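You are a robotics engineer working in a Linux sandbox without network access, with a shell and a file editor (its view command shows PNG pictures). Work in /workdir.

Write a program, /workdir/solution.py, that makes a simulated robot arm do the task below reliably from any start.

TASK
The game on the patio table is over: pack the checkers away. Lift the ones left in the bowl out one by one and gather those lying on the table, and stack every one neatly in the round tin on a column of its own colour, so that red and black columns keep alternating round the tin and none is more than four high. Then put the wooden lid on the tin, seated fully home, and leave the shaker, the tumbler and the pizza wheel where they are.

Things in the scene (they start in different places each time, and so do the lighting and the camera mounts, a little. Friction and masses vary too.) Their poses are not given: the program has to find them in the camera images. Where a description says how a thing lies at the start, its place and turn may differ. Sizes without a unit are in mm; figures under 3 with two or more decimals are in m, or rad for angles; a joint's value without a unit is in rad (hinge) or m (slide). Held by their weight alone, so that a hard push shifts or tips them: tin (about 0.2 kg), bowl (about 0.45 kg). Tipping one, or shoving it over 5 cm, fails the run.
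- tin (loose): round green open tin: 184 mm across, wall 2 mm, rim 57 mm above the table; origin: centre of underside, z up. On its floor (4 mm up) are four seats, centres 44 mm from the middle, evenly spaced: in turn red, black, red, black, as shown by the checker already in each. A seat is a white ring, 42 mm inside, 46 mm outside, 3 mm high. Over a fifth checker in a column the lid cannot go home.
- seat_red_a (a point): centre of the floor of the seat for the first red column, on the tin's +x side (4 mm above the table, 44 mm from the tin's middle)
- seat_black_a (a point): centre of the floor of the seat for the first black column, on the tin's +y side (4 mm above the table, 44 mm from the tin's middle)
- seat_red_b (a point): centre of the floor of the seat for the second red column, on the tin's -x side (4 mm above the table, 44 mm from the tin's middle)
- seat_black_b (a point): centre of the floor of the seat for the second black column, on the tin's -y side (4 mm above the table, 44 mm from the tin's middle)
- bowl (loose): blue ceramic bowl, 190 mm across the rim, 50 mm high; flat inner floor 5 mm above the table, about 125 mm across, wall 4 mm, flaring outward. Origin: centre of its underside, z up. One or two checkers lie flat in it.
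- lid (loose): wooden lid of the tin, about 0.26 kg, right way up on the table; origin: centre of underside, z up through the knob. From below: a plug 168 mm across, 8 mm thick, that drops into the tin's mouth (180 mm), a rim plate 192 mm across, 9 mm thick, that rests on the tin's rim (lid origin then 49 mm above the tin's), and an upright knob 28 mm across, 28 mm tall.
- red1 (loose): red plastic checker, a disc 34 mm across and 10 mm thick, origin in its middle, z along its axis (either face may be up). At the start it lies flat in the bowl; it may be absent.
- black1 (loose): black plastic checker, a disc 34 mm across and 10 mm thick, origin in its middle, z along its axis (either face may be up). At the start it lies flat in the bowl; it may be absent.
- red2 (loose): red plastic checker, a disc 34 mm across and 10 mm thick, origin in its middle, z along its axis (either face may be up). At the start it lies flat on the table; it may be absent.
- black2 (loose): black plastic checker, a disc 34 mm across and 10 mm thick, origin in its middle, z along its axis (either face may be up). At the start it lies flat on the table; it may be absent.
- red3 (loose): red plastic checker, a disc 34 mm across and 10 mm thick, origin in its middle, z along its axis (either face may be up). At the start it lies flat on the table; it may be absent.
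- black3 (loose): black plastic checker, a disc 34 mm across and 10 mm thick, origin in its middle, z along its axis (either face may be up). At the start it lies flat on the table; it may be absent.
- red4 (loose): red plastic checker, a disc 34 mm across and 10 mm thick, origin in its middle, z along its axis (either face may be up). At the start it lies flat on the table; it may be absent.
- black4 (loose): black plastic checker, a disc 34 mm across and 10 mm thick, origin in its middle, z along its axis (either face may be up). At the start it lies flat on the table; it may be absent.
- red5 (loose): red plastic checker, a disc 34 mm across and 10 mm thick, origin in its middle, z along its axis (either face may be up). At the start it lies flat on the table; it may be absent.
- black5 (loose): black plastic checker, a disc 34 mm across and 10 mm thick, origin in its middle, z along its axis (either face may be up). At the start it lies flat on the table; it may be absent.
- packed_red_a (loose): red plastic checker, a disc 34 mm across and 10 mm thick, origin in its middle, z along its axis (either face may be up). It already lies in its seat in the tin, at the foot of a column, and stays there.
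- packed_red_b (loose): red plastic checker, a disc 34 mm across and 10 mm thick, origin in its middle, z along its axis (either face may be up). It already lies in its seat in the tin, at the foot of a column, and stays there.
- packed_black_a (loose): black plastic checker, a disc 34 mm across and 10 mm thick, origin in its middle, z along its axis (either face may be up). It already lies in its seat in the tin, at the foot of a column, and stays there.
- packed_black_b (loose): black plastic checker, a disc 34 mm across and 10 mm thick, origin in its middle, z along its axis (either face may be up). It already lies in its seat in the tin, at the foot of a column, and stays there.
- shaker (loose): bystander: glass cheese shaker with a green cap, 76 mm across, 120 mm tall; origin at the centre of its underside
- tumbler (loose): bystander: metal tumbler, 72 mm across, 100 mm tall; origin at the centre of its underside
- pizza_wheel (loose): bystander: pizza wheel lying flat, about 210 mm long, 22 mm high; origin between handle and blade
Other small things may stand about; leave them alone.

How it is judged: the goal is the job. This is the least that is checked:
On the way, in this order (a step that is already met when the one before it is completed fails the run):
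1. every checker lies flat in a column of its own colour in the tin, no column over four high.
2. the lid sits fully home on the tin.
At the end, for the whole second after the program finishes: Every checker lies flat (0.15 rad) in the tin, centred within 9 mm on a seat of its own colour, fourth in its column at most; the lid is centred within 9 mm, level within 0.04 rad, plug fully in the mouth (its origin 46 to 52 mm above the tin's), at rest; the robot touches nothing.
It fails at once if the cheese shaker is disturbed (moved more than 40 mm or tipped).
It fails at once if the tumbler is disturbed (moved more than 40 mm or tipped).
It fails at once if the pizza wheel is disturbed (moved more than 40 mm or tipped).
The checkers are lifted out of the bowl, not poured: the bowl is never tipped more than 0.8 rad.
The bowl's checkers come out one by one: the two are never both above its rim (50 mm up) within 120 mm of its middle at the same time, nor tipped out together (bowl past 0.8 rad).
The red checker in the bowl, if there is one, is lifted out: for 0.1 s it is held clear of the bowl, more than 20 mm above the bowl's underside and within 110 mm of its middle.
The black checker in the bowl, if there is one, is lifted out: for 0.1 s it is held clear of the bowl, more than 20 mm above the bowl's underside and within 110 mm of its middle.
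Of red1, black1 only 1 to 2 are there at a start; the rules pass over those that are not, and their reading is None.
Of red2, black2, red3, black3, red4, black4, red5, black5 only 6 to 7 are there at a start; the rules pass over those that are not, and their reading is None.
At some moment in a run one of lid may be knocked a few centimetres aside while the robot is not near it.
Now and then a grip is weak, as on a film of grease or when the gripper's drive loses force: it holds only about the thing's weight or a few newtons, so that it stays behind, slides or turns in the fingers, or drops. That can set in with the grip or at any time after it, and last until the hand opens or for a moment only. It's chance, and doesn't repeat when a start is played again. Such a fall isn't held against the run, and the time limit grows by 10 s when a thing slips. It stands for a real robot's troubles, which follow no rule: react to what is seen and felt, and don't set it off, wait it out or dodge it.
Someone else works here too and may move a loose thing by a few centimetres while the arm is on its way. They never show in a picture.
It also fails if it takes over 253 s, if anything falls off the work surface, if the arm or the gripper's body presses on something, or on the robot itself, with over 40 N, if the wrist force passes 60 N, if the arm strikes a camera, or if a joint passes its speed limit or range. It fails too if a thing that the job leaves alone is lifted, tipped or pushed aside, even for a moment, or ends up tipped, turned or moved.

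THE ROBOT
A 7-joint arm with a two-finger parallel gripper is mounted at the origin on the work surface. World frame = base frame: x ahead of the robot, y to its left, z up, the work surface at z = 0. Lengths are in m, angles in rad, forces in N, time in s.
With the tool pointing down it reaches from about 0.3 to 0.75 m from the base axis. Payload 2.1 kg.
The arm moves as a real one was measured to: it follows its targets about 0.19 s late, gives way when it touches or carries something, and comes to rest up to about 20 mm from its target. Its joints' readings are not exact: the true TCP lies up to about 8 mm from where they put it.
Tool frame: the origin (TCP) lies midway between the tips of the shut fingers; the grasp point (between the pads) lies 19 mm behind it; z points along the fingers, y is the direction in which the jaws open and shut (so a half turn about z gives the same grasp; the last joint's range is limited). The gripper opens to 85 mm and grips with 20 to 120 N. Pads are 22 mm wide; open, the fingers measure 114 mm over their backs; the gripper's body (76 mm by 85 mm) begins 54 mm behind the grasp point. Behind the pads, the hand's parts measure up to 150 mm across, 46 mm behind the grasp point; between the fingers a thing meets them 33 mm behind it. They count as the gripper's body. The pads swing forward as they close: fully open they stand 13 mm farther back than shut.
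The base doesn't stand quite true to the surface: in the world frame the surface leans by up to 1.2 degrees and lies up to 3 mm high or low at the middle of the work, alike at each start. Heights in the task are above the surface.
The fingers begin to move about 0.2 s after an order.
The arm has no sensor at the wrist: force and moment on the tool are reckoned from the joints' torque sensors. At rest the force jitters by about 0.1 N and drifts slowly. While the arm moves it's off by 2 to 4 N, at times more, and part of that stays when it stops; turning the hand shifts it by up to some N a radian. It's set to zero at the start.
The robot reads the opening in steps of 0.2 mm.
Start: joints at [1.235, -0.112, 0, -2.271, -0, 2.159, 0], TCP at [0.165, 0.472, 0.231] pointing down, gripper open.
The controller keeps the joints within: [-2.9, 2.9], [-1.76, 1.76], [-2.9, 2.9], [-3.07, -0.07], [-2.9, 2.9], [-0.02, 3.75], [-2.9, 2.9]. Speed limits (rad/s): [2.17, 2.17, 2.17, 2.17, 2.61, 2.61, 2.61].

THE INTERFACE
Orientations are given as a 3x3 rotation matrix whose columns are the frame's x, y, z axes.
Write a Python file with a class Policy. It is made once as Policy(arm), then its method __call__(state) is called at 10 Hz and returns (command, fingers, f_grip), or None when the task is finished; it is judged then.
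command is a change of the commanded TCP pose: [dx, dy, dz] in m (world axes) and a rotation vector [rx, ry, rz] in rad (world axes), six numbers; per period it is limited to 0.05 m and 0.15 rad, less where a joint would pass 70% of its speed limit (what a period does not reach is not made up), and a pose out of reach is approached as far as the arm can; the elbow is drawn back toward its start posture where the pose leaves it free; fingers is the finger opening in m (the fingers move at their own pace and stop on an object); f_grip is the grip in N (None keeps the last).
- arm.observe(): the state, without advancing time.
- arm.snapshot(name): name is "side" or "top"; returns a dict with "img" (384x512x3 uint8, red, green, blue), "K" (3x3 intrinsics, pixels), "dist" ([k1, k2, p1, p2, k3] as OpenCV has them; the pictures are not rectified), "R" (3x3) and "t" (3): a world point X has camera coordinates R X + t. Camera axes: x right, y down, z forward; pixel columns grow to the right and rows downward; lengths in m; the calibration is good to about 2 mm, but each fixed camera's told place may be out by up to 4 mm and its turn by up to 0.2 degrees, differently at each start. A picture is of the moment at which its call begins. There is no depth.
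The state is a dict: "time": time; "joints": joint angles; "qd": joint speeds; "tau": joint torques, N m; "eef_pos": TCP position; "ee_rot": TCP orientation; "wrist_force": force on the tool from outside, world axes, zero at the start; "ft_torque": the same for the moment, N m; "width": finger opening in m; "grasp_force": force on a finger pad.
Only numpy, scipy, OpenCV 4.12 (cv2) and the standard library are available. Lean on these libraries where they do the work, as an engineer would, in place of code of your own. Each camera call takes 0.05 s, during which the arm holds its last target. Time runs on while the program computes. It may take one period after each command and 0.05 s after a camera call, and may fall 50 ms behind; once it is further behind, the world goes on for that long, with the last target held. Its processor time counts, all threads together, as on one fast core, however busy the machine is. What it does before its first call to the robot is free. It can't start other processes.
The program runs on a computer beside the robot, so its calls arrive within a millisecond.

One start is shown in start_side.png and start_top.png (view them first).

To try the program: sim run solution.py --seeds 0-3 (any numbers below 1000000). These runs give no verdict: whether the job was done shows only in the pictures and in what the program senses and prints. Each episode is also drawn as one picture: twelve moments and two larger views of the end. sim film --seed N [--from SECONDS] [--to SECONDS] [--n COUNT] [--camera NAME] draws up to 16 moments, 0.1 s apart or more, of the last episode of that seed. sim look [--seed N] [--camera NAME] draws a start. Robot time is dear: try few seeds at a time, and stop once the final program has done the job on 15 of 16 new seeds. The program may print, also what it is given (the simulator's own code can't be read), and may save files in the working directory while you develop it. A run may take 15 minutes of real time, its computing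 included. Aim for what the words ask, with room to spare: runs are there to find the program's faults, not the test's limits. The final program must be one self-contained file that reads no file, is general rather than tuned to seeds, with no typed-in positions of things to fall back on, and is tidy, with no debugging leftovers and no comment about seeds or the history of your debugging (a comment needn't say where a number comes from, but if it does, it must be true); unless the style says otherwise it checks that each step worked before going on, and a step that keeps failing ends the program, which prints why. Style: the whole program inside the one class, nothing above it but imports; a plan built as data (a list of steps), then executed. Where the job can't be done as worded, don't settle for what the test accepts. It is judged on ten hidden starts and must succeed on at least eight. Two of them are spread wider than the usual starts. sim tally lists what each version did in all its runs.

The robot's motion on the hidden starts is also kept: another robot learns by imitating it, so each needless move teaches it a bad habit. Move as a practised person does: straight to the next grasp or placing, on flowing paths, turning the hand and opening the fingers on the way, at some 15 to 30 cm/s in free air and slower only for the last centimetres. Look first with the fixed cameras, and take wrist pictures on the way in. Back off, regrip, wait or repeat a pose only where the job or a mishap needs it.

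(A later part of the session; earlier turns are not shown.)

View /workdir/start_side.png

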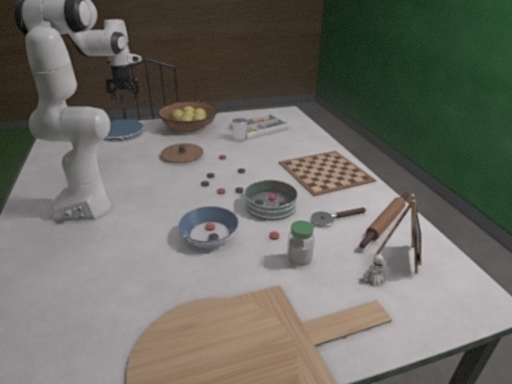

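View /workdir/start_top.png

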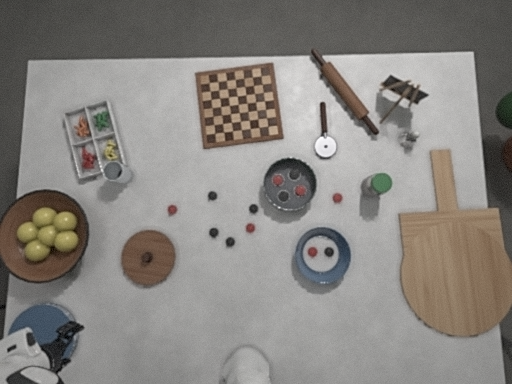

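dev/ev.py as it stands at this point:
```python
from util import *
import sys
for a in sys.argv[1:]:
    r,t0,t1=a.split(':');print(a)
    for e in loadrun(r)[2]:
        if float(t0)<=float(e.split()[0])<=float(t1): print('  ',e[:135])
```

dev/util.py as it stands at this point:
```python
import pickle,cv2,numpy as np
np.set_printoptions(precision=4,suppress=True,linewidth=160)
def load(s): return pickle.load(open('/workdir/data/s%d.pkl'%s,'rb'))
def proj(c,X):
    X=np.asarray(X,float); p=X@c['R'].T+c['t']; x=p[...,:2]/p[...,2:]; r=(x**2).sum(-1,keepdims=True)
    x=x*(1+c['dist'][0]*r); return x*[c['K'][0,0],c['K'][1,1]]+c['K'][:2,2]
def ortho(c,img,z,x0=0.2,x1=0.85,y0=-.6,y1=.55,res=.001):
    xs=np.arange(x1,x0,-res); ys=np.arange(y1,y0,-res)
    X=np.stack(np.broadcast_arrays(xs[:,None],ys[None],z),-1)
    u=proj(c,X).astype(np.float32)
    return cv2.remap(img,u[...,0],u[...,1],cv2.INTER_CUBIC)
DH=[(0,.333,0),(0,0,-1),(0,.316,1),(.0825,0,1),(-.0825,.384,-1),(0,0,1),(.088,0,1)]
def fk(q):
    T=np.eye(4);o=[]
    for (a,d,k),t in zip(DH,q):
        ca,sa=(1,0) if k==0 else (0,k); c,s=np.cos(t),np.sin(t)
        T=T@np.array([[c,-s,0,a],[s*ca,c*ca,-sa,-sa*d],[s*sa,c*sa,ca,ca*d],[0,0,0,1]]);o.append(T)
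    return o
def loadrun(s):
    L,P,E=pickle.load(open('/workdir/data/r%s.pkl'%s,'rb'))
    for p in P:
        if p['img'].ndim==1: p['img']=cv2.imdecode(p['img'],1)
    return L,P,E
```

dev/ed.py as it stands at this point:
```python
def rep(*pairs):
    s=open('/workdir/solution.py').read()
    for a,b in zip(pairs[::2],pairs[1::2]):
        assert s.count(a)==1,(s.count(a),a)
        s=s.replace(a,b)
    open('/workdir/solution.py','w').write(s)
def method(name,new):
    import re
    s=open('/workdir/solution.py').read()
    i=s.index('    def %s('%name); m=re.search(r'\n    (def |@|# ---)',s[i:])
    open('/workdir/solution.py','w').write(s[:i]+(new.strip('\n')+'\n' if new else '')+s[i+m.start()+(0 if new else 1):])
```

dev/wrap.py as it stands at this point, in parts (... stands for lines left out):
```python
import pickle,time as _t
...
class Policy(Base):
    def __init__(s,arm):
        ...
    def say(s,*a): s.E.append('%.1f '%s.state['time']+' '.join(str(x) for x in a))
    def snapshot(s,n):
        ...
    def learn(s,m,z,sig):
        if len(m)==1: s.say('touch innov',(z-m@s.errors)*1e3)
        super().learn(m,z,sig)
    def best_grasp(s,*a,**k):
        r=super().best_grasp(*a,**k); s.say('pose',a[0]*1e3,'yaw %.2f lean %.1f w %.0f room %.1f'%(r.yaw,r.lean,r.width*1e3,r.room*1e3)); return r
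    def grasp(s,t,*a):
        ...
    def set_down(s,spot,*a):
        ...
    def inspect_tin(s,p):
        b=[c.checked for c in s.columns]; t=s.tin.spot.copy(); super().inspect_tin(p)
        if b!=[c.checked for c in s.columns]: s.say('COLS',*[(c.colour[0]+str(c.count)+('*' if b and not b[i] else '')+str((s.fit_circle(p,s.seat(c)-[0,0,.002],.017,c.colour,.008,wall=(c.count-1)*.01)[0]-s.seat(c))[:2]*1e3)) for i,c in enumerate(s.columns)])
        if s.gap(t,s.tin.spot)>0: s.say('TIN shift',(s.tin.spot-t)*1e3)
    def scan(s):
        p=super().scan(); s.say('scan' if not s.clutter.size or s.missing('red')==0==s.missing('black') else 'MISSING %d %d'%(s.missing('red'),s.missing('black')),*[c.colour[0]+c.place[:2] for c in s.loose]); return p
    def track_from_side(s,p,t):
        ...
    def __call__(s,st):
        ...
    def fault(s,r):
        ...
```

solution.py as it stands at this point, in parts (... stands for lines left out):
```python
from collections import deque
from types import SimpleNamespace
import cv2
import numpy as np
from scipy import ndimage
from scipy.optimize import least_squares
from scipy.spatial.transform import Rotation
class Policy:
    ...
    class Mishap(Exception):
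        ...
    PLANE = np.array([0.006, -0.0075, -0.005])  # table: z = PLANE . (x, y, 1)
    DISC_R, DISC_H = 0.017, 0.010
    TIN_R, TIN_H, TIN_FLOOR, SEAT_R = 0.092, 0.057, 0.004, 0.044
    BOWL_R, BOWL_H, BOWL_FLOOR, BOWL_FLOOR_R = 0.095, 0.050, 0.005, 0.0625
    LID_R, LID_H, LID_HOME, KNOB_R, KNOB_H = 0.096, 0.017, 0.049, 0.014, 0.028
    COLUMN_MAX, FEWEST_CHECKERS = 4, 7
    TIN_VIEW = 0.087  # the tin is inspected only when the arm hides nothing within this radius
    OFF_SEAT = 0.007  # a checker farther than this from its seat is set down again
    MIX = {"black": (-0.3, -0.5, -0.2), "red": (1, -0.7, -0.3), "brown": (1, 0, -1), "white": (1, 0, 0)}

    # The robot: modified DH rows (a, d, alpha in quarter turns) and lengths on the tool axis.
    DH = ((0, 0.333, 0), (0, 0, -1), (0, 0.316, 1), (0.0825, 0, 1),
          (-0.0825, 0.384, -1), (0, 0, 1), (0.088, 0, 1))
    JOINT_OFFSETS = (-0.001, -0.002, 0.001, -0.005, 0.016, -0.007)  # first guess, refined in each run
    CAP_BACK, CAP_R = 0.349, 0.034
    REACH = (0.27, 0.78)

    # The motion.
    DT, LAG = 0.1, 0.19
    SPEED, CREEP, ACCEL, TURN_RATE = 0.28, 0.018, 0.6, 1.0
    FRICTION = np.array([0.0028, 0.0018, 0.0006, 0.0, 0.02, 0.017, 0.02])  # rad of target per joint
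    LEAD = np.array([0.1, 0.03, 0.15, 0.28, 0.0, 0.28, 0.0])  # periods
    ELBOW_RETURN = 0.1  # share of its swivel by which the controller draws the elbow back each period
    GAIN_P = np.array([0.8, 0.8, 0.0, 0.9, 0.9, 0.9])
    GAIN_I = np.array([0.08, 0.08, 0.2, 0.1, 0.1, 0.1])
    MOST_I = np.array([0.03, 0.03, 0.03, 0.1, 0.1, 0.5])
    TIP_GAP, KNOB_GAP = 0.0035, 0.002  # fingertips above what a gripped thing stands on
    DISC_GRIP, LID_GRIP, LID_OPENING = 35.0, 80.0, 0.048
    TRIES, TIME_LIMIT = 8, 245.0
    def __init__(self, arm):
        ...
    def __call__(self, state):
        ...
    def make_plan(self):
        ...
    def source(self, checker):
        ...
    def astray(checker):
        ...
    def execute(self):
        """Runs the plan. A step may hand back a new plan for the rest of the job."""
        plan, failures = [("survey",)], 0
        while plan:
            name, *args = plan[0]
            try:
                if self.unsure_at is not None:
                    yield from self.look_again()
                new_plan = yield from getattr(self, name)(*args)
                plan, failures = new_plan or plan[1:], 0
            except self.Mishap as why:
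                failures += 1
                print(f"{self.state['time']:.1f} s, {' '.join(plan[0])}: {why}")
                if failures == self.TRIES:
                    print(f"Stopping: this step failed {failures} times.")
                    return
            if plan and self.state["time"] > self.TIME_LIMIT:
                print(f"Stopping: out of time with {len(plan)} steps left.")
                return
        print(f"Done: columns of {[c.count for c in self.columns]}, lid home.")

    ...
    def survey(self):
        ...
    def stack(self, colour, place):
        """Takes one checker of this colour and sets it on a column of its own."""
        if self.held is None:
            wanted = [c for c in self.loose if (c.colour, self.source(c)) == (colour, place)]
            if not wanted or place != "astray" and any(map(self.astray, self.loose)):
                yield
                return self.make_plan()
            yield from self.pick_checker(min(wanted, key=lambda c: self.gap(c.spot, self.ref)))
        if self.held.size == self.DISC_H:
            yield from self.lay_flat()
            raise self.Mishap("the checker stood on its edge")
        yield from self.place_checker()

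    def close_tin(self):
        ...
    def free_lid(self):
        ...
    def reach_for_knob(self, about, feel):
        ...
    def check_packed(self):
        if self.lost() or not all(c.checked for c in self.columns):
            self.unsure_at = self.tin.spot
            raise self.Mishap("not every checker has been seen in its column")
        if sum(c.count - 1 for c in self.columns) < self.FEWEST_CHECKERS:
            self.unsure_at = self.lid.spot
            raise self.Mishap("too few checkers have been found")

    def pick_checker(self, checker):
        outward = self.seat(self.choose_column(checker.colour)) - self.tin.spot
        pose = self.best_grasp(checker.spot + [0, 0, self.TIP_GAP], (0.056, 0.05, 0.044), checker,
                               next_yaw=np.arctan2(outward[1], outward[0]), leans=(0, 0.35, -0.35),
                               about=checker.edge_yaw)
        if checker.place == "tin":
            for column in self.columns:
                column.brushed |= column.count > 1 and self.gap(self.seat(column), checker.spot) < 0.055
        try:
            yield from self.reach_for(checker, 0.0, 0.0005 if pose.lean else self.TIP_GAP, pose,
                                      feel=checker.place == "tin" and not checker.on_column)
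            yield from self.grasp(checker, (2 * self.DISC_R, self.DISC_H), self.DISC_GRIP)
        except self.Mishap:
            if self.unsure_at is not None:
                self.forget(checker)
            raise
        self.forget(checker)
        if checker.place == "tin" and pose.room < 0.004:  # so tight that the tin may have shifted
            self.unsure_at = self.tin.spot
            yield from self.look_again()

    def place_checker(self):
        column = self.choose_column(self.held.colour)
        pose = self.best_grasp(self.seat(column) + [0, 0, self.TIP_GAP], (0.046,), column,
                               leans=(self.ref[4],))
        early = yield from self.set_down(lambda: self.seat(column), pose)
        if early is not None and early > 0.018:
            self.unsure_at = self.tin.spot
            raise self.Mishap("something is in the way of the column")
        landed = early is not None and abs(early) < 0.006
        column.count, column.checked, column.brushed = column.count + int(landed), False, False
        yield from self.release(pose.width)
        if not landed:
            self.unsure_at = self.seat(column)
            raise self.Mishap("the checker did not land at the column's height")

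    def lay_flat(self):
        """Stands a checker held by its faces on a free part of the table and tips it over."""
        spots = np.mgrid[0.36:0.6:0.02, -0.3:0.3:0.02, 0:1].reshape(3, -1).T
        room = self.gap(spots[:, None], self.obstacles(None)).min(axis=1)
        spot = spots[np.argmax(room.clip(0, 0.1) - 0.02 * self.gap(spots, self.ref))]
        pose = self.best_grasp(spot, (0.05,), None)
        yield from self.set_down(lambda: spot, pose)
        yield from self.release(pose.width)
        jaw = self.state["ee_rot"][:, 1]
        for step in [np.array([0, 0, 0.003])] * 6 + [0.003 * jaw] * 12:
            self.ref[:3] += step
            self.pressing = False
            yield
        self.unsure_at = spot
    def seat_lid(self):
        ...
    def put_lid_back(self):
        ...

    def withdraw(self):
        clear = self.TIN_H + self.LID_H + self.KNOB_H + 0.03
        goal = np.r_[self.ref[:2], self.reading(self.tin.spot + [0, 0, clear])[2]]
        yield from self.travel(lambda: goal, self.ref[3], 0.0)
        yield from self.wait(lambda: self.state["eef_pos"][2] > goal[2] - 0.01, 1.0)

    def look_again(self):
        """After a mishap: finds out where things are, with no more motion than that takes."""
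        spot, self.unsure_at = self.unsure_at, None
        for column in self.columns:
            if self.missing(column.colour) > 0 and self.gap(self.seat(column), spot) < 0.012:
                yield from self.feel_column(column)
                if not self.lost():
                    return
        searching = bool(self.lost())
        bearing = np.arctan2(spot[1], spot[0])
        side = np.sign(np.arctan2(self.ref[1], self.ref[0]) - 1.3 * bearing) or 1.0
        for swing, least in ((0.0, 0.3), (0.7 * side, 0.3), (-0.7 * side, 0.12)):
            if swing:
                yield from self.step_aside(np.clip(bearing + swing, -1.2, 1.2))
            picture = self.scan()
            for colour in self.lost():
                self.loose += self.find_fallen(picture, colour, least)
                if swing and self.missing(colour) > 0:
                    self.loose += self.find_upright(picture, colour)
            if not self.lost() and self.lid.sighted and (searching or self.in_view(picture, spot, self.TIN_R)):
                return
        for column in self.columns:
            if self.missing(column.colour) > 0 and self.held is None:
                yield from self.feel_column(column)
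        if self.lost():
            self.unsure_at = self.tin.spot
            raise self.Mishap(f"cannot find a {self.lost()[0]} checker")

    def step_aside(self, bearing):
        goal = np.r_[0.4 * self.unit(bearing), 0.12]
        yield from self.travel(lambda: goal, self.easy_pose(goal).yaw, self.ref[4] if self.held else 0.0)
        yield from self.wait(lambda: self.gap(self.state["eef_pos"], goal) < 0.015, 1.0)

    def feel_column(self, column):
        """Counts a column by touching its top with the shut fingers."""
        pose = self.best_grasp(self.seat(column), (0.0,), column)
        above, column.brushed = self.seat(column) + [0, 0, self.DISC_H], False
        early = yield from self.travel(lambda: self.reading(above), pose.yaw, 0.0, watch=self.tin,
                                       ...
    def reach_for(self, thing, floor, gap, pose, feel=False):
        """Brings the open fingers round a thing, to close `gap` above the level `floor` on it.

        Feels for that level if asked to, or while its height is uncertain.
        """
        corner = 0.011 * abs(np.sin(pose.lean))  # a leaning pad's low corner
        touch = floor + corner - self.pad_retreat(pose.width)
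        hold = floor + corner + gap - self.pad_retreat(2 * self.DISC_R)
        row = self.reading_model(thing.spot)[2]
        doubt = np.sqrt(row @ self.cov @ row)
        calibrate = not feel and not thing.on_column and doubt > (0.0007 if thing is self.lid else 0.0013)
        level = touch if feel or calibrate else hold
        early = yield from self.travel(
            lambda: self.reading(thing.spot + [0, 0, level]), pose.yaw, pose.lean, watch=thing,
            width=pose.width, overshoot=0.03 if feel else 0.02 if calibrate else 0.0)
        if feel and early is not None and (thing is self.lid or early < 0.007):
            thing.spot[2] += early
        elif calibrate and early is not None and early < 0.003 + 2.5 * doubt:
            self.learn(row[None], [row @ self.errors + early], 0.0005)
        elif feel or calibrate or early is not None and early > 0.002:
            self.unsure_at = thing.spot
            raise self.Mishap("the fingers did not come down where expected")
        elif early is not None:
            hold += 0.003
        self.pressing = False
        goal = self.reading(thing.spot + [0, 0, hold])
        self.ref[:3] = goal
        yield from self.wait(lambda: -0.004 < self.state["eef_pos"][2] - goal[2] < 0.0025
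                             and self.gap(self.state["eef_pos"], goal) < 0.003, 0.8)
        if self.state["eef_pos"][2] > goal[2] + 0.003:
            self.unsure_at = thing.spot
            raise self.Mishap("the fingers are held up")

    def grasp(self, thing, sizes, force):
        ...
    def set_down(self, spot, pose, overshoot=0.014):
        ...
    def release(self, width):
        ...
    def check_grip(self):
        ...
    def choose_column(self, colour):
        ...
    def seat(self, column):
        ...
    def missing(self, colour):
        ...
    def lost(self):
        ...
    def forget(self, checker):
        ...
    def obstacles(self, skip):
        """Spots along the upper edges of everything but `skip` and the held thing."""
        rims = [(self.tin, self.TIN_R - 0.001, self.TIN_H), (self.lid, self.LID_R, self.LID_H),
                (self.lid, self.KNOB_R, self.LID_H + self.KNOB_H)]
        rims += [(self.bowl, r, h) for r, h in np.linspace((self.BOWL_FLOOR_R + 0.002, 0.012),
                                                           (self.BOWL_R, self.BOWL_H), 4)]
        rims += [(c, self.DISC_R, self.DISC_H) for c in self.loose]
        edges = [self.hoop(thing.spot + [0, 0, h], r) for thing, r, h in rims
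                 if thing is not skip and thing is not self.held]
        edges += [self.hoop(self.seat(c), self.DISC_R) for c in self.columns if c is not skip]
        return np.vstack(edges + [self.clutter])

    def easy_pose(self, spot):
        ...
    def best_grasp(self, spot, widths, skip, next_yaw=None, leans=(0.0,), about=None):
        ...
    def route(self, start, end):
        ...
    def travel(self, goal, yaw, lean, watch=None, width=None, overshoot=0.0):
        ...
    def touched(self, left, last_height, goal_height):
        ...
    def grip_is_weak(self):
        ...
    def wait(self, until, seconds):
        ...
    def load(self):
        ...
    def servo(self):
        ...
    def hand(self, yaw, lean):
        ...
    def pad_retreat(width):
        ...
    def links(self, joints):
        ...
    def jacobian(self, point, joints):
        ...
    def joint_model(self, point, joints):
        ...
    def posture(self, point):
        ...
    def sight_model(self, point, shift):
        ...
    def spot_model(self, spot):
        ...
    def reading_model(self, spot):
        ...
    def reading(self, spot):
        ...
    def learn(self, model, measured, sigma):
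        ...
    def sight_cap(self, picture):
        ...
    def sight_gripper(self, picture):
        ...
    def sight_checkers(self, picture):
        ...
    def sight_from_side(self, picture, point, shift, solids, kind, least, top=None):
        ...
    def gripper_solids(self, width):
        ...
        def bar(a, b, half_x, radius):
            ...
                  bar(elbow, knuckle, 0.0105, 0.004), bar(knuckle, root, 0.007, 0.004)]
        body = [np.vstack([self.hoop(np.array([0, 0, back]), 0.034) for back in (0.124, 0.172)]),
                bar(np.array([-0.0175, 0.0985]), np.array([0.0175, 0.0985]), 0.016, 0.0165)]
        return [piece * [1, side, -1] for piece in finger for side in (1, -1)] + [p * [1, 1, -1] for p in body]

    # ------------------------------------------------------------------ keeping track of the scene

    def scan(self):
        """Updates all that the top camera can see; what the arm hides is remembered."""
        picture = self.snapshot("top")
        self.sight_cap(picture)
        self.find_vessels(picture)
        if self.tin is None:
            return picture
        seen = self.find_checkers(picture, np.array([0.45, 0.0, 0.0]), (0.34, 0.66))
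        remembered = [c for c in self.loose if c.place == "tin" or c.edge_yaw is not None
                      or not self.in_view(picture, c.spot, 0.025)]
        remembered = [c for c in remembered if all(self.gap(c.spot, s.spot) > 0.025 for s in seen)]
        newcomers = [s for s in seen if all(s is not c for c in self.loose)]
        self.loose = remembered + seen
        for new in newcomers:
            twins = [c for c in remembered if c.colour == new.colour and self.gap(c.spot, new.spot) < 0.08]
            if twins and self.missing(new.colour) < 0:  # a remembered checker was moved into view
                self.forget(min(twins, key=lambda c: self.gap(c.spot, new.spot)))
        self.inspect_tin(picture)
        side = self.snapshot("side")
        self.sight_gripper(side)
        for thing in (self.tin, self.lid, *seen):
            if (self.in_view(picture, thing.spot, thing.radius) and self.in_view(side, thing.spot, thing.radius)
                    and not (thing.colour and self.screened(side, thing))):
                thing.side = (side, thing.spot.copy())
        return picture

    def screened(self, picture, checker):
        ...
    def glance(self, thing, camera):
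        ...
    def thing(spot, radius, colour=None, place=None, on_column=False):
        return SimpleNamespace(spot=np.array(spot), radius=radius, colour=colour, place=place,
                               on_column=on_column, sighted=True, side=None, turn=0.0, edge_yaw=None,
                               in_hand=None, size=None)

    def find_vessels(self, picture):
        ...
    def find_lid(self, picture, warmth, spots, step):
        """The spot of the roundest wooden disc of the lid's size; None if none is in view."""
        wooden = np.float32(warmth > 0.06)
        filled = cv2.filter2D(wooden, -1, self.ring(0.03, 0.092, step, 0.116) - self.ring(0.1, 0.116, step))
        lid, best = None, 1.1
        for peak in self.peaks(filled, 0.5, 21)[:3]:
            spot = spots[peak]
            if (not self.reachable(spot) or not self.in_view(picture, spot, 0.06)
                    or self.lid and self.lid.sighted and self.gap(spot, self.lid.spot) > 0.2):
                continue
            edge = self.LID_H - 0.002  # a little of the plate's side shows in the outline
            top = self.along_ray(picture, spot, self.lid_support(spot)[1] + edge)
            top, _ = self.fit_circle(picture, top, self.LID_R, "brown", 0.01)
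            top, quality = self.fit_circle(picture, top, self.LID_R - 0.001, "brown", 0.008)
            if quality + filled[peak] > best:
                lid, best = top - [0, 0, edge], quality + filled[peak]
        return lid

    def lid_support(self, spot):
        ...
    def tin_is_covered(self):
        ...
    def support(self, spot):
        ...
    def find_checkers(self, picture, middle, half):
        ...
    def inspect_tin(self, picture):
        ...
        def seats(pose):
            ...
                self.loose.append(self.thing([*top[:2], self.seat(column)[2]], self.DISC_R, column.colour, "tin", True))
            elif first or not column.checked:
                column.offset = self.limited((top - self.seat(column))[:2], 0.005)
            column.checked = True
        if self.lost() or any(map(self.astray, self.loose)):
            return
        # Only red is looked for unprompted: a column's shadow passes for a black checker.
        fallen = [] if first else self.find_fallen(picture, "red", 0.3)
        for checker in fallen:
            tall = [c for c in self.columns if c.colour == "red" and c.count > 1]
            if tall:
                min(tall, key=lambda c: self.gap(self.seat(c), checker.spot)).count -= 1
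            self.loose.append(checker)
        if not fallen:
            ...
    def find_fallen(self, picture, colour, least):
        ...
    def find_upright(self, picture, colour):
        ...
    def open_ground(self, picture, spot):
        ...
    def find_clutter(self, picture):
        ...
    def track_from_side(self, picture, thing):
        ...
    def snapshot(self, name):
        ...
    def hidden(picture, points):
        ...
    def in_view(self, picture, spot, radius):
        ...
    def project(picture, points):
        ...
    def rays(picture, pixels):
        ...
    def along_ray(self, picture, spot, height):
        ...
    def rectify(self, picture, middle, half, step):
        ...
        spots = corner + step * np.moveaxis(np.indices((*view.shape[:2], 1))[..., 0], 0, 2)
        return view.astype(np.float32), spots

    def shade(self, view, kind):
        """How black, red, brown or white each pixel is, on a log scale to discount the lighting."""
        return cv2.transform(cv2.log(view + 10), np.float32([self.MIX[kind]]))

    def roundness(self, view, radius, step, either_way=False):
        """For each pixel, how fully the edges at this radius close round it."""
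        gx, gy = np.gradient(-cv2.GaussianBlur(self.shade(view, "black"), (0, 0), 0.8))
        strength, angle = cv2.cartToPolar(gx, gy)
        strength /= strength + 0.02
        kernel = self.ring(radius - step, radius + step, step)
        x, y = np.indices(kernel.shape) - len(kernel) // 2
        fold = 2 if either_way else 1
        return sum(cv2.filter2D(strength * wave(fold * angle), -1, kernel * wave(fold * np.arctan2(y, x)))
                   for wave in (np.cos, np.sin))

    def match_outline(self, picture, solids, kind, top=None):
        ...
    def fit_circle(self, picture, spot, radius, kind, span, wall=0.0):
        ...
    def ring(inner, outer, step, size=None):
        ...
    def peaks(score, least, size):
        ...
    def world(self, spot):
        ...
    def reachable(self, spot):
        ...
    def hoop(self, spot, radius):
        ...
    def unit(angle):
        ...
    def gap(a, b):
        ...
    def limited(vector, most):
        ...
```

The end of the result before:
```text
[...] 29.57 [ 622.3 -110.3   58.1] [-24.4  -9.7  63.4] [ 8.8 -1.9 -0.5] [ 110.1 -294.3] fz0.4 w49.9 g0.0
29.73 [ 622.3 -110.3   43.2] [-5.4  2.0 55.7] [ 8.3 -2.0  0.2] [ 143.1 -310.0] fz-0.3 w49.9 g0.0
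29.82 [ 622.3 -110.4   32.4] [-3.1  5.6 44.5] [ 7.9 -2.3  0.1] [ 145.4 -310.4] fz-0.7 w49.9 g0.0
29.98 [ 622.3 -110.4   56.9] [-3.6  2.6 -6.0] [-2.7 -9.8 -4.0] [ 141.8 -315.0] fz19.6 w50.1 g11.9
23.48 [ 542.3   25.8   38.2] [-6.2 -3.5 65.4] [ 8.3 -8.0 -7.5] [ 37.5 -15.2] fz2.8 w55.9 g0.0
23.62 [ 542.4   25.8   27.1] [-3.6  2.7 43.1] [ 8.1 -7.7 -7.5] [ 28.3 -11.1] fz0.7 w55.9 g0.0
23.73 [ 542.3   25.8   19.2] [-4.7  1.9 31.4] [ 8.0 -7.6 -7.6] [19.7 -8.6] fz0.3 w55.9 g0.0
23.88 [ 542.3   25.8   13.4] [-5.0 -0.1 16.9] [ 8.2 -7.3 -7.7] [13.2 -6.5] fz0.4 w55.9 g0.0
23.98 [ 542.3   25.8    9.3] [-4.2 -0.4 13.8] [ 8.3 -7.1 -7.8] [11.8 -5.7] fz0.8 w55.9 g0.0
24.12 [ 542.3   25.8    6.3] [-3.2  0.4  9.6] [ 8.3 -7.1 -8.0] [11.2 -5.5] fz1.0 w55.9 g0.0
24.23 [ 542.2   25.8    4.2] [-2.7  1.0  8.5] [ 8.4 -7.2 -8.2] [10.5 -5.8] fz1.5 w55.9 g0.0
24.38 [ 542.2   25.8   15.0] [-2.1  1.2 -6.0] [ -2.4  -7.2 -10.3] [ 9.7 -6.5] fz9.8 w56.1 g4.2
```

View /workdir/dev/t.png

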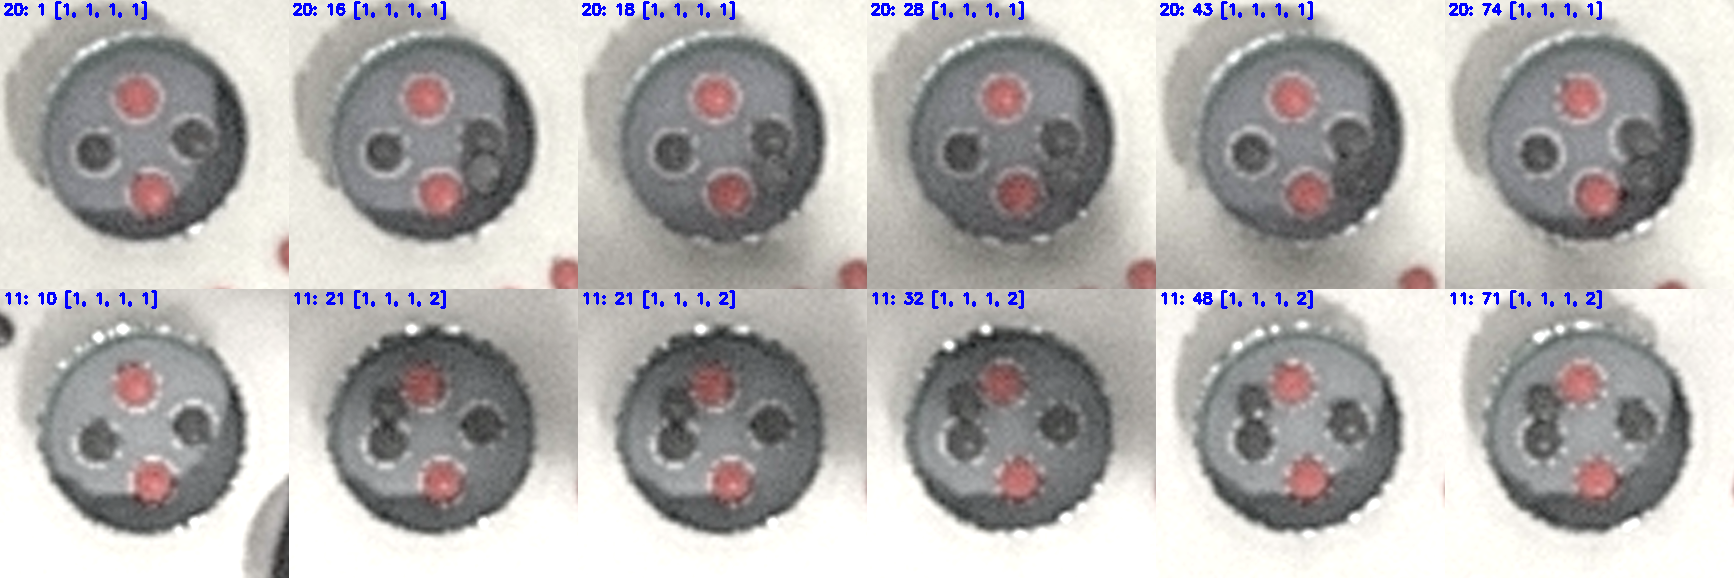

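```bash
cd /workdir/dev && cp ../data/r20.pkl ../data/rk20.pkl; cp ../data/r11.pkl ../data/rk11.pkl; cp ../data/r12.pkl ../data/rk12.pkl; for r in 13 14 x0 x1 x2 x3 x4 x5 a b; do echo $r $(python3 ev.py $r:0:250 | grep -E 'INJ|MISSING 0 1|bti' | cut -c1-22| head -8); done
cat > df.py <<'E'
import sys; sys.path.insert(0,'/workdir')
from util import *
from solution import Policy
from types import SimpleNamespace as N
p=Policy(None);o=[];step=.002
for a in sys.argv[1:]:
    r,*ts=a.split(':');P=[d for d in loadrun(r)[1][2:] if d['name']=='top' and p.in_view(N(**d),np.r_[d['tin'][:2],.014],.085)];V=[]
    for t in ts:
        d=min(P,key=lambda d:abs(d['state']['time']-float(t)));c=np.r_[d['tin'][:2],.014];v,sp=p.rectify(N(**d),c,.11,step);V.append(v)
        if len(V)==1: continue
        ins=np.float32(p.gap(sp,c)<.088)
        D=p.shade(v,'black')-p.shade(V[0],'black');D=cv2.GaussianBlur(D,(0,0),1)-cv2.GaussianBlur(D*ins,(0,0),12)/(cv2.GaussianBlur(ins,(0,0),12)+1e-4);D*=ins
        ch=cv2.filter2D(abs(D),-1,p.ring(0,.018,step));ro=p.roundness(v,.017,step,True);rb=p.roundness(V[0],.017,step,True)
        sc=ch*2+ro-.5*rb.clip(0);sc[p.gap(sp,c)>.076]=0
        for k in range(4): sc[p.gap(sp,c[:2]+.044*p.unit(d['tin'][2]+k*np.pi/2))<.02]=0
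        pk=p.peaks(sc,0,11)[:2];print(r,t,[(round(float(sc[k]),2),round(float(ch[k]),2),round(float(ro[k]),2),round(p.gap(sp[k],c)*1e3)) for k in pk])
        g=lambda x:np.dstack([x]*3);row=[(v/190)**.8,g(D+.5),g(ch*3),g(ro*2),g(sc)]
        row=[cv2.resize((np.clip(x,0,1)*255).astype('uint8'),None,fx=2,fy=2,interpolation=cv2.INTER_CUBIC) for x in row];cv2.circle(row[0],(int(pk[0][1]*2),int(pk[0][0]*2)),2,(255,255,0),-1)
        o.append(np.vstack([x[::-1,::-1] for x in row]))
cv2.imwrite('t.png',np.hstack(o)[...,::-1])
E
python3 df.py k20:7:16:18:28:43:74 k11:14:21:32:48
```

View /workdir/dev/t.png

```text
13 13.1 INJECT 49.0 INJECT 67.0 INJECT
14 17.0 INJECT 44.3 INJECT 62.2 INJECT 65.0 MISSING 0 1 bt 67.1 MISSING 0 1 bt 69.7 MISSING 0 1 bt 71.6 MISSING 0 1 bt 75.1 scan bti bta b
x0 55.0 scan bta bti 64.6 scan bti 68.1 scan bti 70.4 scan bti 73.1 scan bti 75.3 scan bti 78.1 scan bti 80.3 scan bti
x1 17.6 scan bta rta r 23.1 scan rta bta b 23.9 scan rta bta b 26.2 scan bta rta r 29.6 scan rta bti r 32.1 scan bta rta r 35.2 scan rta bti r 37.7 scan bta rta r
x2 31.1 scan rta bta b 31.9 scan rta bta b 34.1 scan rta rta b 37.6 scan rta bta b 38.4 scan rta bta b 40.7 scan rta rta b 44.3 scan rta bta b 46.6 scan rta rta b
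x3 32.2 scan rta rta r 38.2 scan bta bti r 38.9 scan bta bti r 54.7 scan bta bti r 56.7 scan rta bta b 59.1 scan bta bti r 61.0 scan rta bta b 63.3 scan bta bti r
x4 39.0 scan bta bta r 44.3 scan rta bti r 46.9 scan rta rta r 49.9 scan rta rta b 52.2 scan rta rta r 55.1 scan rta bta b 57.3 scan rta rta r 60.1 scan rta rta b
x5 37.1 scan bta bta b 43.6 scan bti bta 45.9 scan bta bti 48.9 scan bta bti 51.2 scan bta bti 54.5 scan bta bti 56.9 scan bta bti 60.0 scan bta bti
a 6.8 scan bta rta rt 9.3 scan bta rta bt 11.2 scan rta rta r 13.8 scan rta bta b 15.8 scan rta rta r 18.1 scan rta bta b 20.1 scan rta rta r 22.7 scan rta bta b
b
k20 16 [(0.79, 0.15, 0.5, 56), (0.56, 0.19, 0.19, 71)]
k20 18 [(0.47, 0.11, 0.25, 74), (0.42, 0.08, 0.28, 74)]
k20 28 [(0.51, 0.11, 0.29, 52), (0.42, 0.06, 0.3, 62)]
k20 43 [(0.58, 0.12, 0.34, 71), (0.56, 0.14, 0.28, 53)]
k20 74 [(0.71, 0.17, 0.39, 67), (0.55, 0.12, 0.32, 55)]
k11 21 [(0.94, 0.3, 0.34, 49), (0.6, 0.17, 0.31, 75)]
k11 32 [(0.98, 0.3, 0.38, 52), (0.54, 0.18, 0.2, 75)]
k11 48 [(1.19, 0.33, 0.52, 52), (0.52, 0.09, 0.33, 72)]
```

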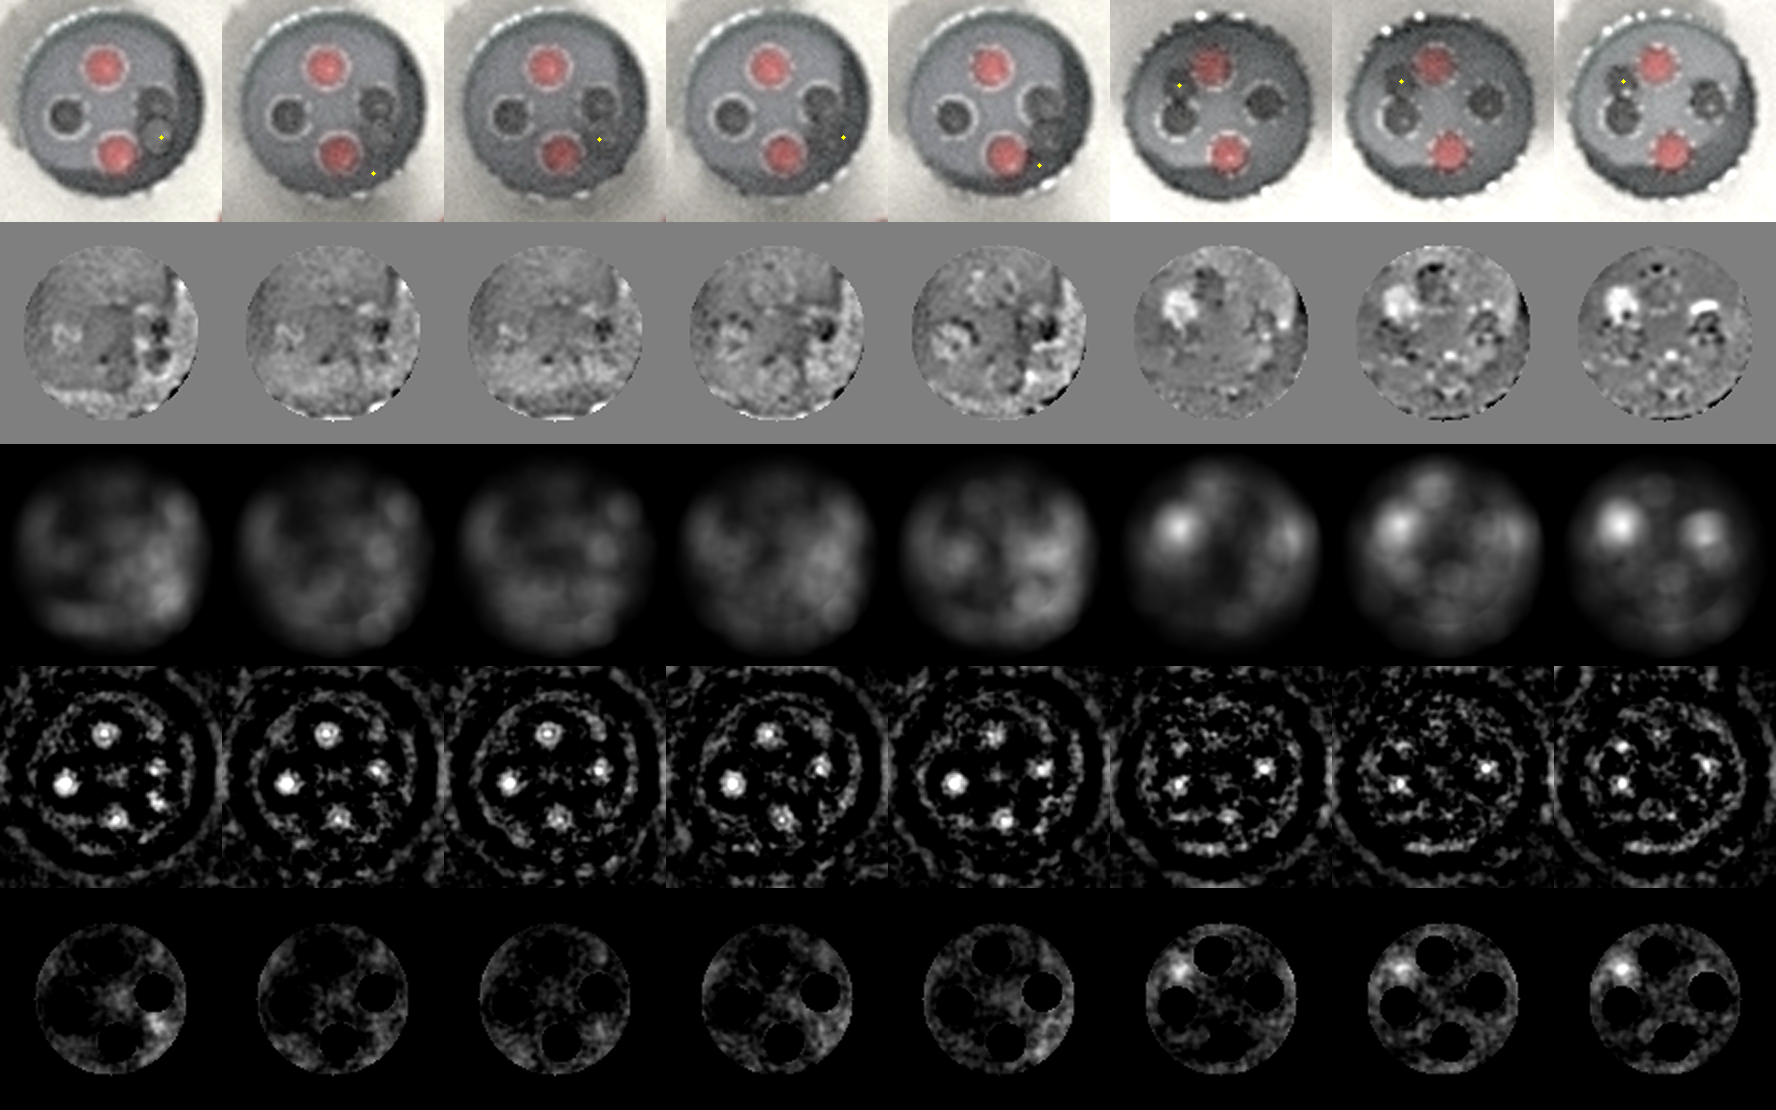

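```bash
cd /workdir/dev && python3 - <<'E'
from ed import *
rep('''        wooden = np.float32(warmth > 0.06)
''','''        wooden = np.float32(warmth > 0.1)
''','''self.ring(0.03, 0.092, step, 0.116) - self.ring(0.1, 0.116, step))''','''self.ring(0.03, 0.092, step, 0.116) - self.ring(0.1, 0.116, step))''')
method('best_grasp','''
    def best_grasp(self, spot, widths, skip, next_yaw=None, about=None, leans=(0.0,), slides=(0.0,)):
        """The pose at a spot that leaves room all round with least turning.

        A pose is a yaw, an opening, a lean about the jaws' axis and a slide along the pads.
        """
        points = self.obstacles(skip) - spot
        points = points[np.hypot(points[:, 0], points[:, 1]) < 0.1]
        bearing = np.arctan2(spot[1], spot[0])
        yaws = bearing + np.linspace(-2.4, 2.4, 61)
        turning = abs(yaws - self.ref[3]) + 0.25 * abs(yaws - bearing)
        if next_yaw is not None:
            onward = abs((yaws - next_yaw + np.pi / 2) % np.pi - np.pi / 2)
            turning += onward + 0.3 * (onward ** 2 + (yaws - self.ref[3]) ** 2)
        if about is not None:
            turning += 100 * abs(np.sin(yaws - about))
        options = []
        for lean, slide in product(leans, slides):
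            x, y, z = np.moveaxis(points @ self.hand(yaws, lean).as_matrix(), 2, 0)
            for width in widths:
                room = np.full(len(yaws), (width - 2 * self.DISC_R) / 2 if len(widths) > 1 else 0.013)
                for half_x, beyond, back in self.FINGER_BOXES + ((0.04, 0.043 - width / 2, 0.07),):
                    outside = np.max([abs(x - slide) - half_x, abs(y) - width / 2 - beyond, z + back], axis=0)
                    room = np.minimum(room, outside.min(axis=1, initial=1.0))
                cost = turning - 800 * room + 6 * abs(lean) + 150 * abs(slide)
                k = cost.argmin()
                options.append(SimpleNamespace(yaw=yaws[k], lean=lean, width=width, room=room[k], cost=cost[k],
                                               slide=np.r_[slide * self.unit(yaws[k]), 0]))
            if max(option.room for option in options) > 0.003:
                break
        return min(options, key=lambda option: option.cost)
''')
method('pick_checker','''
    def pick_checker(self, checker):
        pose, in_tin = self.checker_pose(checker), checker.place == "tin"
        on_tin_floor = in_tin and not checker.on_column
        for column in self.columns:
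            column.brushed |= in_tin and column.count > 1 and self.gap(self.seat(column), checker.spot) < 0.055
        try:
            if on_tin_floor and pose.room < 0.001 and 0.03 < self.gap(checker.spot, self.tin.spot) < 0.06:
                yield from self.nudge_outward(checker)
                pose = self.checker_pose(checker)
            yield from self.reach_for(checker, 0.0, self.TIP_GAP - 0.009 * abs(pose.lean), pose, on_tin_floor)
            yield from self.grasp(checker, (2 * self.DISC_R, self.DISC_H), self.DISC_GRIP)
        except self.Mishap:
            if self.unsure_at is not None:
                self.forget(checker)
            raise
        self.forget(checker)
        if in_tin and pose.room < 0.004:  # so tight that the tin may have shifted
            self.unsure_at = self.tin.spot
            yield from self.look_again()

    def checker_pose(self, checker):
        outward = self.seat(self.choose_column(checker.colour)) - self.tin.spot
        return self.best_grasp(checker.spot + [0, 0, self.TIP_GAP], (0.056, 0.05, 0.044), checker,
                               next_yaw=np.arctan2(outward[1], outward[0]), about=checker.edge_yaw,
                               leans=(0, 0.17, -0.17, 0.35, -0.35), slides=(0, 0.005, -0.005))

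    def nudge_outward(self, checker):
        """Slides a checker that is wedged between two columns to where the fingers fit round it."""
        offset, first_gap = checker.spot - self.tin.spot, self.tin.turn + np.pi / 4
        angle = first_gap + np.pi / 2 * round((np.arctan2(offset[1], offset[0]) - first_gap) / (np.pi / 2))
        outward = np.r_[self.unit(angle), 0]
        start = self.tin.spot + [0, 0, self.TIN_FLOOR + 0.006]
        pose = self.best_grasp(start, (0.0,), checker, about=angle)
        early = yield from self.travel(lambda: self.reading(start), pose.yaw, 0.0, watch=self.tin, width=0.0)
        if early is not None:
            self.unsure_at = self.tin.spot
            raise self.Mishap("something lies in the middle of the tin")
        free_at = 0.066
        for reach in np.linspace(0, free_at - self.DISC_R - self.PAD_HALF, 16):
            self.ref[:3] = self.reading(start + reach * outward)
            yield
        yield from self.wait(lambda: self.gap(self.state["eef_pos"], self.ref) < 0.002, 0.6)
        checker.spot = checker.spot + (free_at - offset @ outward) * outward
''')
method('look_again','''
    def look_again(self):
        """After a mishap: finds out where things are, with no more motion than that takes."""
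        spot, self.unsure_at = self.unsure_at, None
        for column in self.columns:
            if self.missing(column.colour) > 0 and self.gap(self.seat(column), spot) < 0.012:
                yield from self.feel_column(column)
                if not self.lost():
                    return
        searching, suspects = bool(self.lost()), []
        bearing = np.arctan2(spot[1], spot[0])
        side = np.sign(np.arctan2(self.ref[1], self.ref[0]) - 1.3 * bearing) or 1.0
        for swing in (0.0, 0.8 * side, -0.8 * side):
            if swing:
                yield from self.step_aside(np.clip(bearing + swing, -1.2, 1.2))
            picture = self.scan(frames=8 if swing and searching else 1)
            for colour in self.lost():
                suspects += self.find_fallen(picture, colour)
                self.loose += [c for c in suspects[-1:] if c.colour == colour and c.likeness > 1]
                if swing and self.missing(colour) > 0:
                    self.loose += self.find_upright(picture, colour)
            if not self.lost() and self.lid.sighted and (searching or self.in_view(picture, spot, self.TIN_R)):
                return
        for column in self.columns:
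            if self.missing(column.colour) > 0 and self.held is None:
                yield from self.feel_column(column)
        for colour in self.lost():
            likely = [c for c in suspects if c.colour == colour and 0.5 < c.likeness <= 1]
            self.loose += sorted(likely, key=lambda c: c.likeness)[-1:]
        if self.lost():
            self.unsure_at = self.tin.spot
            raise self.Mishap(f"cannot find a {self.lost()[0]} checker")
'''.replace('''                suspects += self.find_fallen(picture, colour)
                self.loose += [c for c in suspects[-1:] if c.colour == colour and c.likeness > 1]
''','''                for checker in self.find_fallen(picture, colour):
                    (self.loose if checker.likeness > 1 else suspects).append(checker)
''').replace('0.5 < c.likeness <= 1','c.likeness > 0.5'))
method('find_fallen','''
    def find_fallen(self, picture, colour):
        """What looks most like a checker that is new in the tin and on no column of its colour.

        Its `likeness` is over 1 if there is little doubt.
        """
        if not self.in_view(picture, self.tin.spot, self.TIN_VIEW):
            return []
        step, level = 0.002, [0, 0, self.TIN_FLOOR + self.DISC_H]
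        view, spots = self.rectify(picture, self.tin.spot + level, 0.11, step)
        before, _ = self.rectify(self.tidy_tin[0], self.tidy_tin[1] + level, 0.11, step)
        mouth = self.along_ray(picture, self.tin.spot + [0, 0, self.TIN_H], level[2])
        inside = np.float32(np.maximum(self.gap(spots, self.tin.spot), self.gap(spots, mouth)) < self.TIN_R - 0.007)
        core, ring = self.ring(0.0, 0.014, step), self.ring(0.02, 0.026, step)

        def mean(image, kernel):
            return cv2.filter2D(image * inside, -1, kernel) / (cv2.filter2D(inside, -1, kernel) + 1e-4)

        now, then = (mean(shade, core) - mean(shade, ring)
                     for shade in (self.shade(view, colour), self.shade(before, colour)))
        likeness = np.minimum(now, now - then).clip(0) * (5.0 if colour == "red" else 1.5)
        if colour == "black":  # its gloss can make it as light as the floor, but the outline shows
            now, then = (self.roundness(image, self.DISC_R, step, True, inside) for image in (view, before))
            likeness += 2 * now - then.clip(0)
        likeness[self.gap(spots, self.tin.spot) > self.TIN_R - self.DISC_R + 0.002] = 0
        for spot in self.empty_spots:
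            likeness[self.gap(spots, spot) < 0.01] /= 2
        for column in self.columns:
            distance = self.gap(spots, self.along_ray(picture, self.seat(column), level[2]))
            covered = self.shade(view, "red")[distance < 0.01].mean() < picture.redness + 0.15
            if column.colour == colour or colour == "black" and not covered:
                likeness[distance < (0.02 if column.colour == colour else 0.012)] = 0
            elif colour == "black":
                likeness[distance < 0.012] += 1
        for peak in self.peaks(likeness, 0.0, 11)[:1]:
            under = [self.seat(c)[2] for c in self.columns if self.gap(self.seat(c), spots[peak]) < 0.018]
            floor = max(under, default=self.TIN_FLOOR)
            top = self.along_ray(picture, spots[peak], floor + 0.008)
            if colour == "red":
                top, _ = self.fit_circle(picture, top, self.DISC_R, colour, 0.005)
            checker = self.thing([*top[:2], floor], self.DISC_R, colour, "tin", bool(under))
            checker.likeness = likeness[peak]
            return [checker]
        return []
''')
rep('''from types import''','''from itertools import product
from types import''','''    REACH = (0.27, 0.78)
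''','''    REACH = (0.27, 0.78)
    PAD_HALF = 0.011
    # Boxes round a finger: half width, reach beyond the pad's face, distance behind the tip.
    FINGER_BOXES = ((PAD_HALF, 0.009, -0.004), (PAD_HALF, 0.013, 0.014), (0.0195, 0.014, 0.036),
                    (0.0135, 0.031, 0.04), (0.0195, 0.04, 0.06))
''','''corner = 0.011 *''','''corner = self.PAD_HALF *''','''self.reading(thing.spot + [0, 0, level])''','''self.reading(thing.spot + pose.slide + [0, 0, level])''',
'''self.reading(thing.spot + [0, 0, hold])''','''self.reading(thing.spot + pose.slide + [0, 0, hold])''',
'''        rims = [(self.tin, self.TIN_R - 0.001, self.TIN_H), (self.lid, self.LID_R, self.LID_H),
                (self.lid, self.KNOB_R, self.LID_H + self.KNOB_H)]
''','''        rims = [(self.tin, self.TIN_R - 0.001, h) for h in (0.012, self.TIN_H)]
        rims += [(self.lid, self.LID_R, self.LID_H), (self.lid, self.KNOB_R, self.LID_H + self.KNOB_H)]
''','''self.find_fallen(picture, "red", 0.3)''','''[c for c in self.find_fallen(picture, "red") if c.likeness > 1]''',
'''    def scan(self):''','''    def scan(self, frames=1):''','''        picture = self.snapshot("top")
        self.sight_cap(picture)
''','''        picture = self.snapshot("top")
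        self.sight_cap(picture)
        if frames > 1:  # to quieten the noise
            picture.img = np.mean([self.arm.snapshot("top")["img"] for _ in range(frames)], 0, np.float32)
''','''either_way=False):''','''either_way=False, mask=1.0):''','''        strength /= strength + 0.02
''','''        strength *= mask / (strength + 0.02)
''','''in_hand=None, size=None)''','''likeness=None, in_hand=None, size=None)''')
s=open('wrap.py').read().replace("def scan(s):\n        p=super().scan();","def find_fallen(s,p,c):\n        r=super().find_fallen(p,c)\n        if r and (s.lost() or r[0].likeness>.6): s.say('FALLEN',c,'%.2f'%r[0].likeness,(r[0].spot-s.tin.spot)*1e3)\n        return r\n    def nudge_outward(s,c):\n        s.say('NUDGE'); yield from super().nudge_outward(c)\n    def scan(s,frames=1):\n        n=len(s.P); p=super().scan(frames); s.P[n]['img']=np.uint8(np.round(p.img));").replace("lean %.1f w %.0f room %.1f'%(r.yaw,r.lean,r.width*1e3,r.room*1e3)","lean %.1f w %.0f room %.1f slide %.0f'%(r.yaw,r.lean,r.width*1e3,r.room*1e3,np.linalg.norm(r.slide)*1e3)");open('wrap.py','w').write(s)
E
cat > ff.py <<'E'
import sys; sys.path.insert(0,'/workdir')
from util import *
from solution import Policy
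from types import SimpleNamespace as N
np.set_printoptions(precision=0)
for a in sys.argv[1:]:
    r,*ts=a.split(':');P=loadrun(r)[1];p=Policy(None);p.find_vessels(N(**P[0]));p.inspect_tin(N(**P[0]));p.ref=np.zeros(5);P=[d for d in P[2:] if d['name']=='top' and p.in_view(N(**d),np.r_[d['tin'][:2],0],.087)]
    for i,t in enumerate(ts):
        d=min(P,key=lambda d:abs(d['state']['time']-float(t)));p.tin.spot=np.r_[d['tin'][:2],0];p.tin.turn=d['tin'][2]
        for c,k in zip(p.columns,d['counts']): c.count=k
        if i==0: p.tidy_tin=N(**d),p.tin.spot;continue
        c=p.find_fallen(N(**d),'black')[0];q=p.checker_pose(c);print(r,t,'%.2f'%c.likeness,(c.spot-p.tin.spot)*1e3,q.lean,q.width,q.slide*1e3,'%.1f'%(q.room*1e3))
for n in (1,2,3,4):
    for c in p.columns: c.count=n
    p.columns[3].count=1
    for ang in (0,.15,.3):
        print(n,ang,[(r,q.lean,round(q.room*1e3)) for r in (0,50,55,60,66,73) for q in [p.checker_pose(p.thing(p.tin.spot+np.r_[r/1e3*p.unit(p.tin.turn+.785+ang),.004],.017,'black','tin'))]])
E
python3 ff.py k20:7:16:18:28:43:74 k11:14:21:32:48 102:10:20:30:40:50 103:30:40:50 105:30:40:50
```

```text
k20 16 0.98 [-26. -44.   4.] 0 0.044 [-3. -4.  0.] -2.6
k20 18 0.54 [-33.  -2.  14.] 0 0.05 [ 0. -0.  0.] -0.6
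k20 28 0.66 [-41.   6.  14.] 0 0.05 [ 0. -0.  0.] -0.6
k20 43 0.77 [-30. -44.   4.] 0 0.044 [-3. -4.  0.] -1.2
k20 74 0.93 [-52. -40.   4.] 0.35 0.05 [-4. -3.  0.] 2.6
k11 21 1.16 [26. 42.  4.] 0 0.044 [3. 4. 0.] -3.9
k11 32 1.25 [30. 42.  4.] 0 0.044 [3. 4. 0.] -1.7
k11 48 1.59 [30. 44.  4.] 0 0.044 [3. 4. 0.] -0.4
102 20 0.41 [-20.  72.   4.] 0.17 0.044 [ 0. -0.  0.] -2.5
102 30 0.94 [  3. -31.  24.] 0 0.056 [0. 0. 0.] -0.5
102 40 0.67 [  5. -31.  24.] 0 0.056 [0. 0. 0.] -0.5
102 50 0.94 [  4. -24.   4.] -0.17 0.044 [-4.  3.  0.] 0.5
103 40 0.46 [ 14. -38.  24.] 0 0.056 [0. 0. 0.] -0.6
103 50 0.74 [ 6. 22.  4.] 0 0.056 [-5.  1.  0.] 2.9
105 40 0.82 [ 26. -12.   4.] 0 0.056 [-4. -3.  0.] -0.9
105 50 1.12 [-20. -56.   4.] 0 0.044 [-2. -4.  0.] -2.8
1 0 [(0, 0, 2), (50, 0, -4), (55, 0, 0), (60, 0, 0), (66, -0.17, 1), (73, -0.17, -1)]
1 0.15 [(0, 0, 2), (50, 0, -3), (55, -0.17, 0), (60, -0.35, 3), (66, -0.17, 2), (73, -0.17, 2)]
1 0.3 [(0, 0, 2), (50, 0, -4), (55, 0, -3), (60, -0.17, 0), (66, 0, -1), (73, -0.35, 3)]
2 0 [(0, 0, 2), (50, 0.17, -2), (55, 0, 0), (60, 0, 0), (66, -0.17, 1), (73, -0.17, -1)]
2 0.15 [(0, 0, 2), (50, 0, -3), (55, 0, -1), (60, 0, -1), (66, -0.35, 3), (73, -0.35, 2)]
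2 0.3 [(0, 0, 2), (50, 0, -4), (55, 0, -3), (60, 0, -2), (66, 0, -1), (73, -0.35, 1)]
3 0 [(0, 0, 2), (50, 0.17, -1), (55, 0, 0), (60, 0, 0), (66, -0.17, 1), (73, -0.35, 1)]
3 0.15 [(0, 0, 2), (50, 0.17, -2), (55, 0, -1), (60, 0, -1), (66, -0.17, 0), (73, -0.35, 1)]
3 0.3 [(0, 0, 2), (50, 0, -4), (55, 0, -3), (60, 0, -2), (66, 0, -1), (73, -0.17, -1)]
4 0 [(0, 0, -1), (50, 0.17, -1), (55, 0, -1), (60, 0, -1), (66, 0, -1), (73, -0.17, -2)]
4 0.15 [(0, 0, -1), (50, 0.17, -2), (55, 0, -1), (60, 0, -1), (66, 0, -2), (73, 0, -4)]
4 0.3 [(0, 0, -1), (50, 0, -4), (55, 0, -3), (60, 0, -2), (66, 0, -1), (73, 0, -3)]
```

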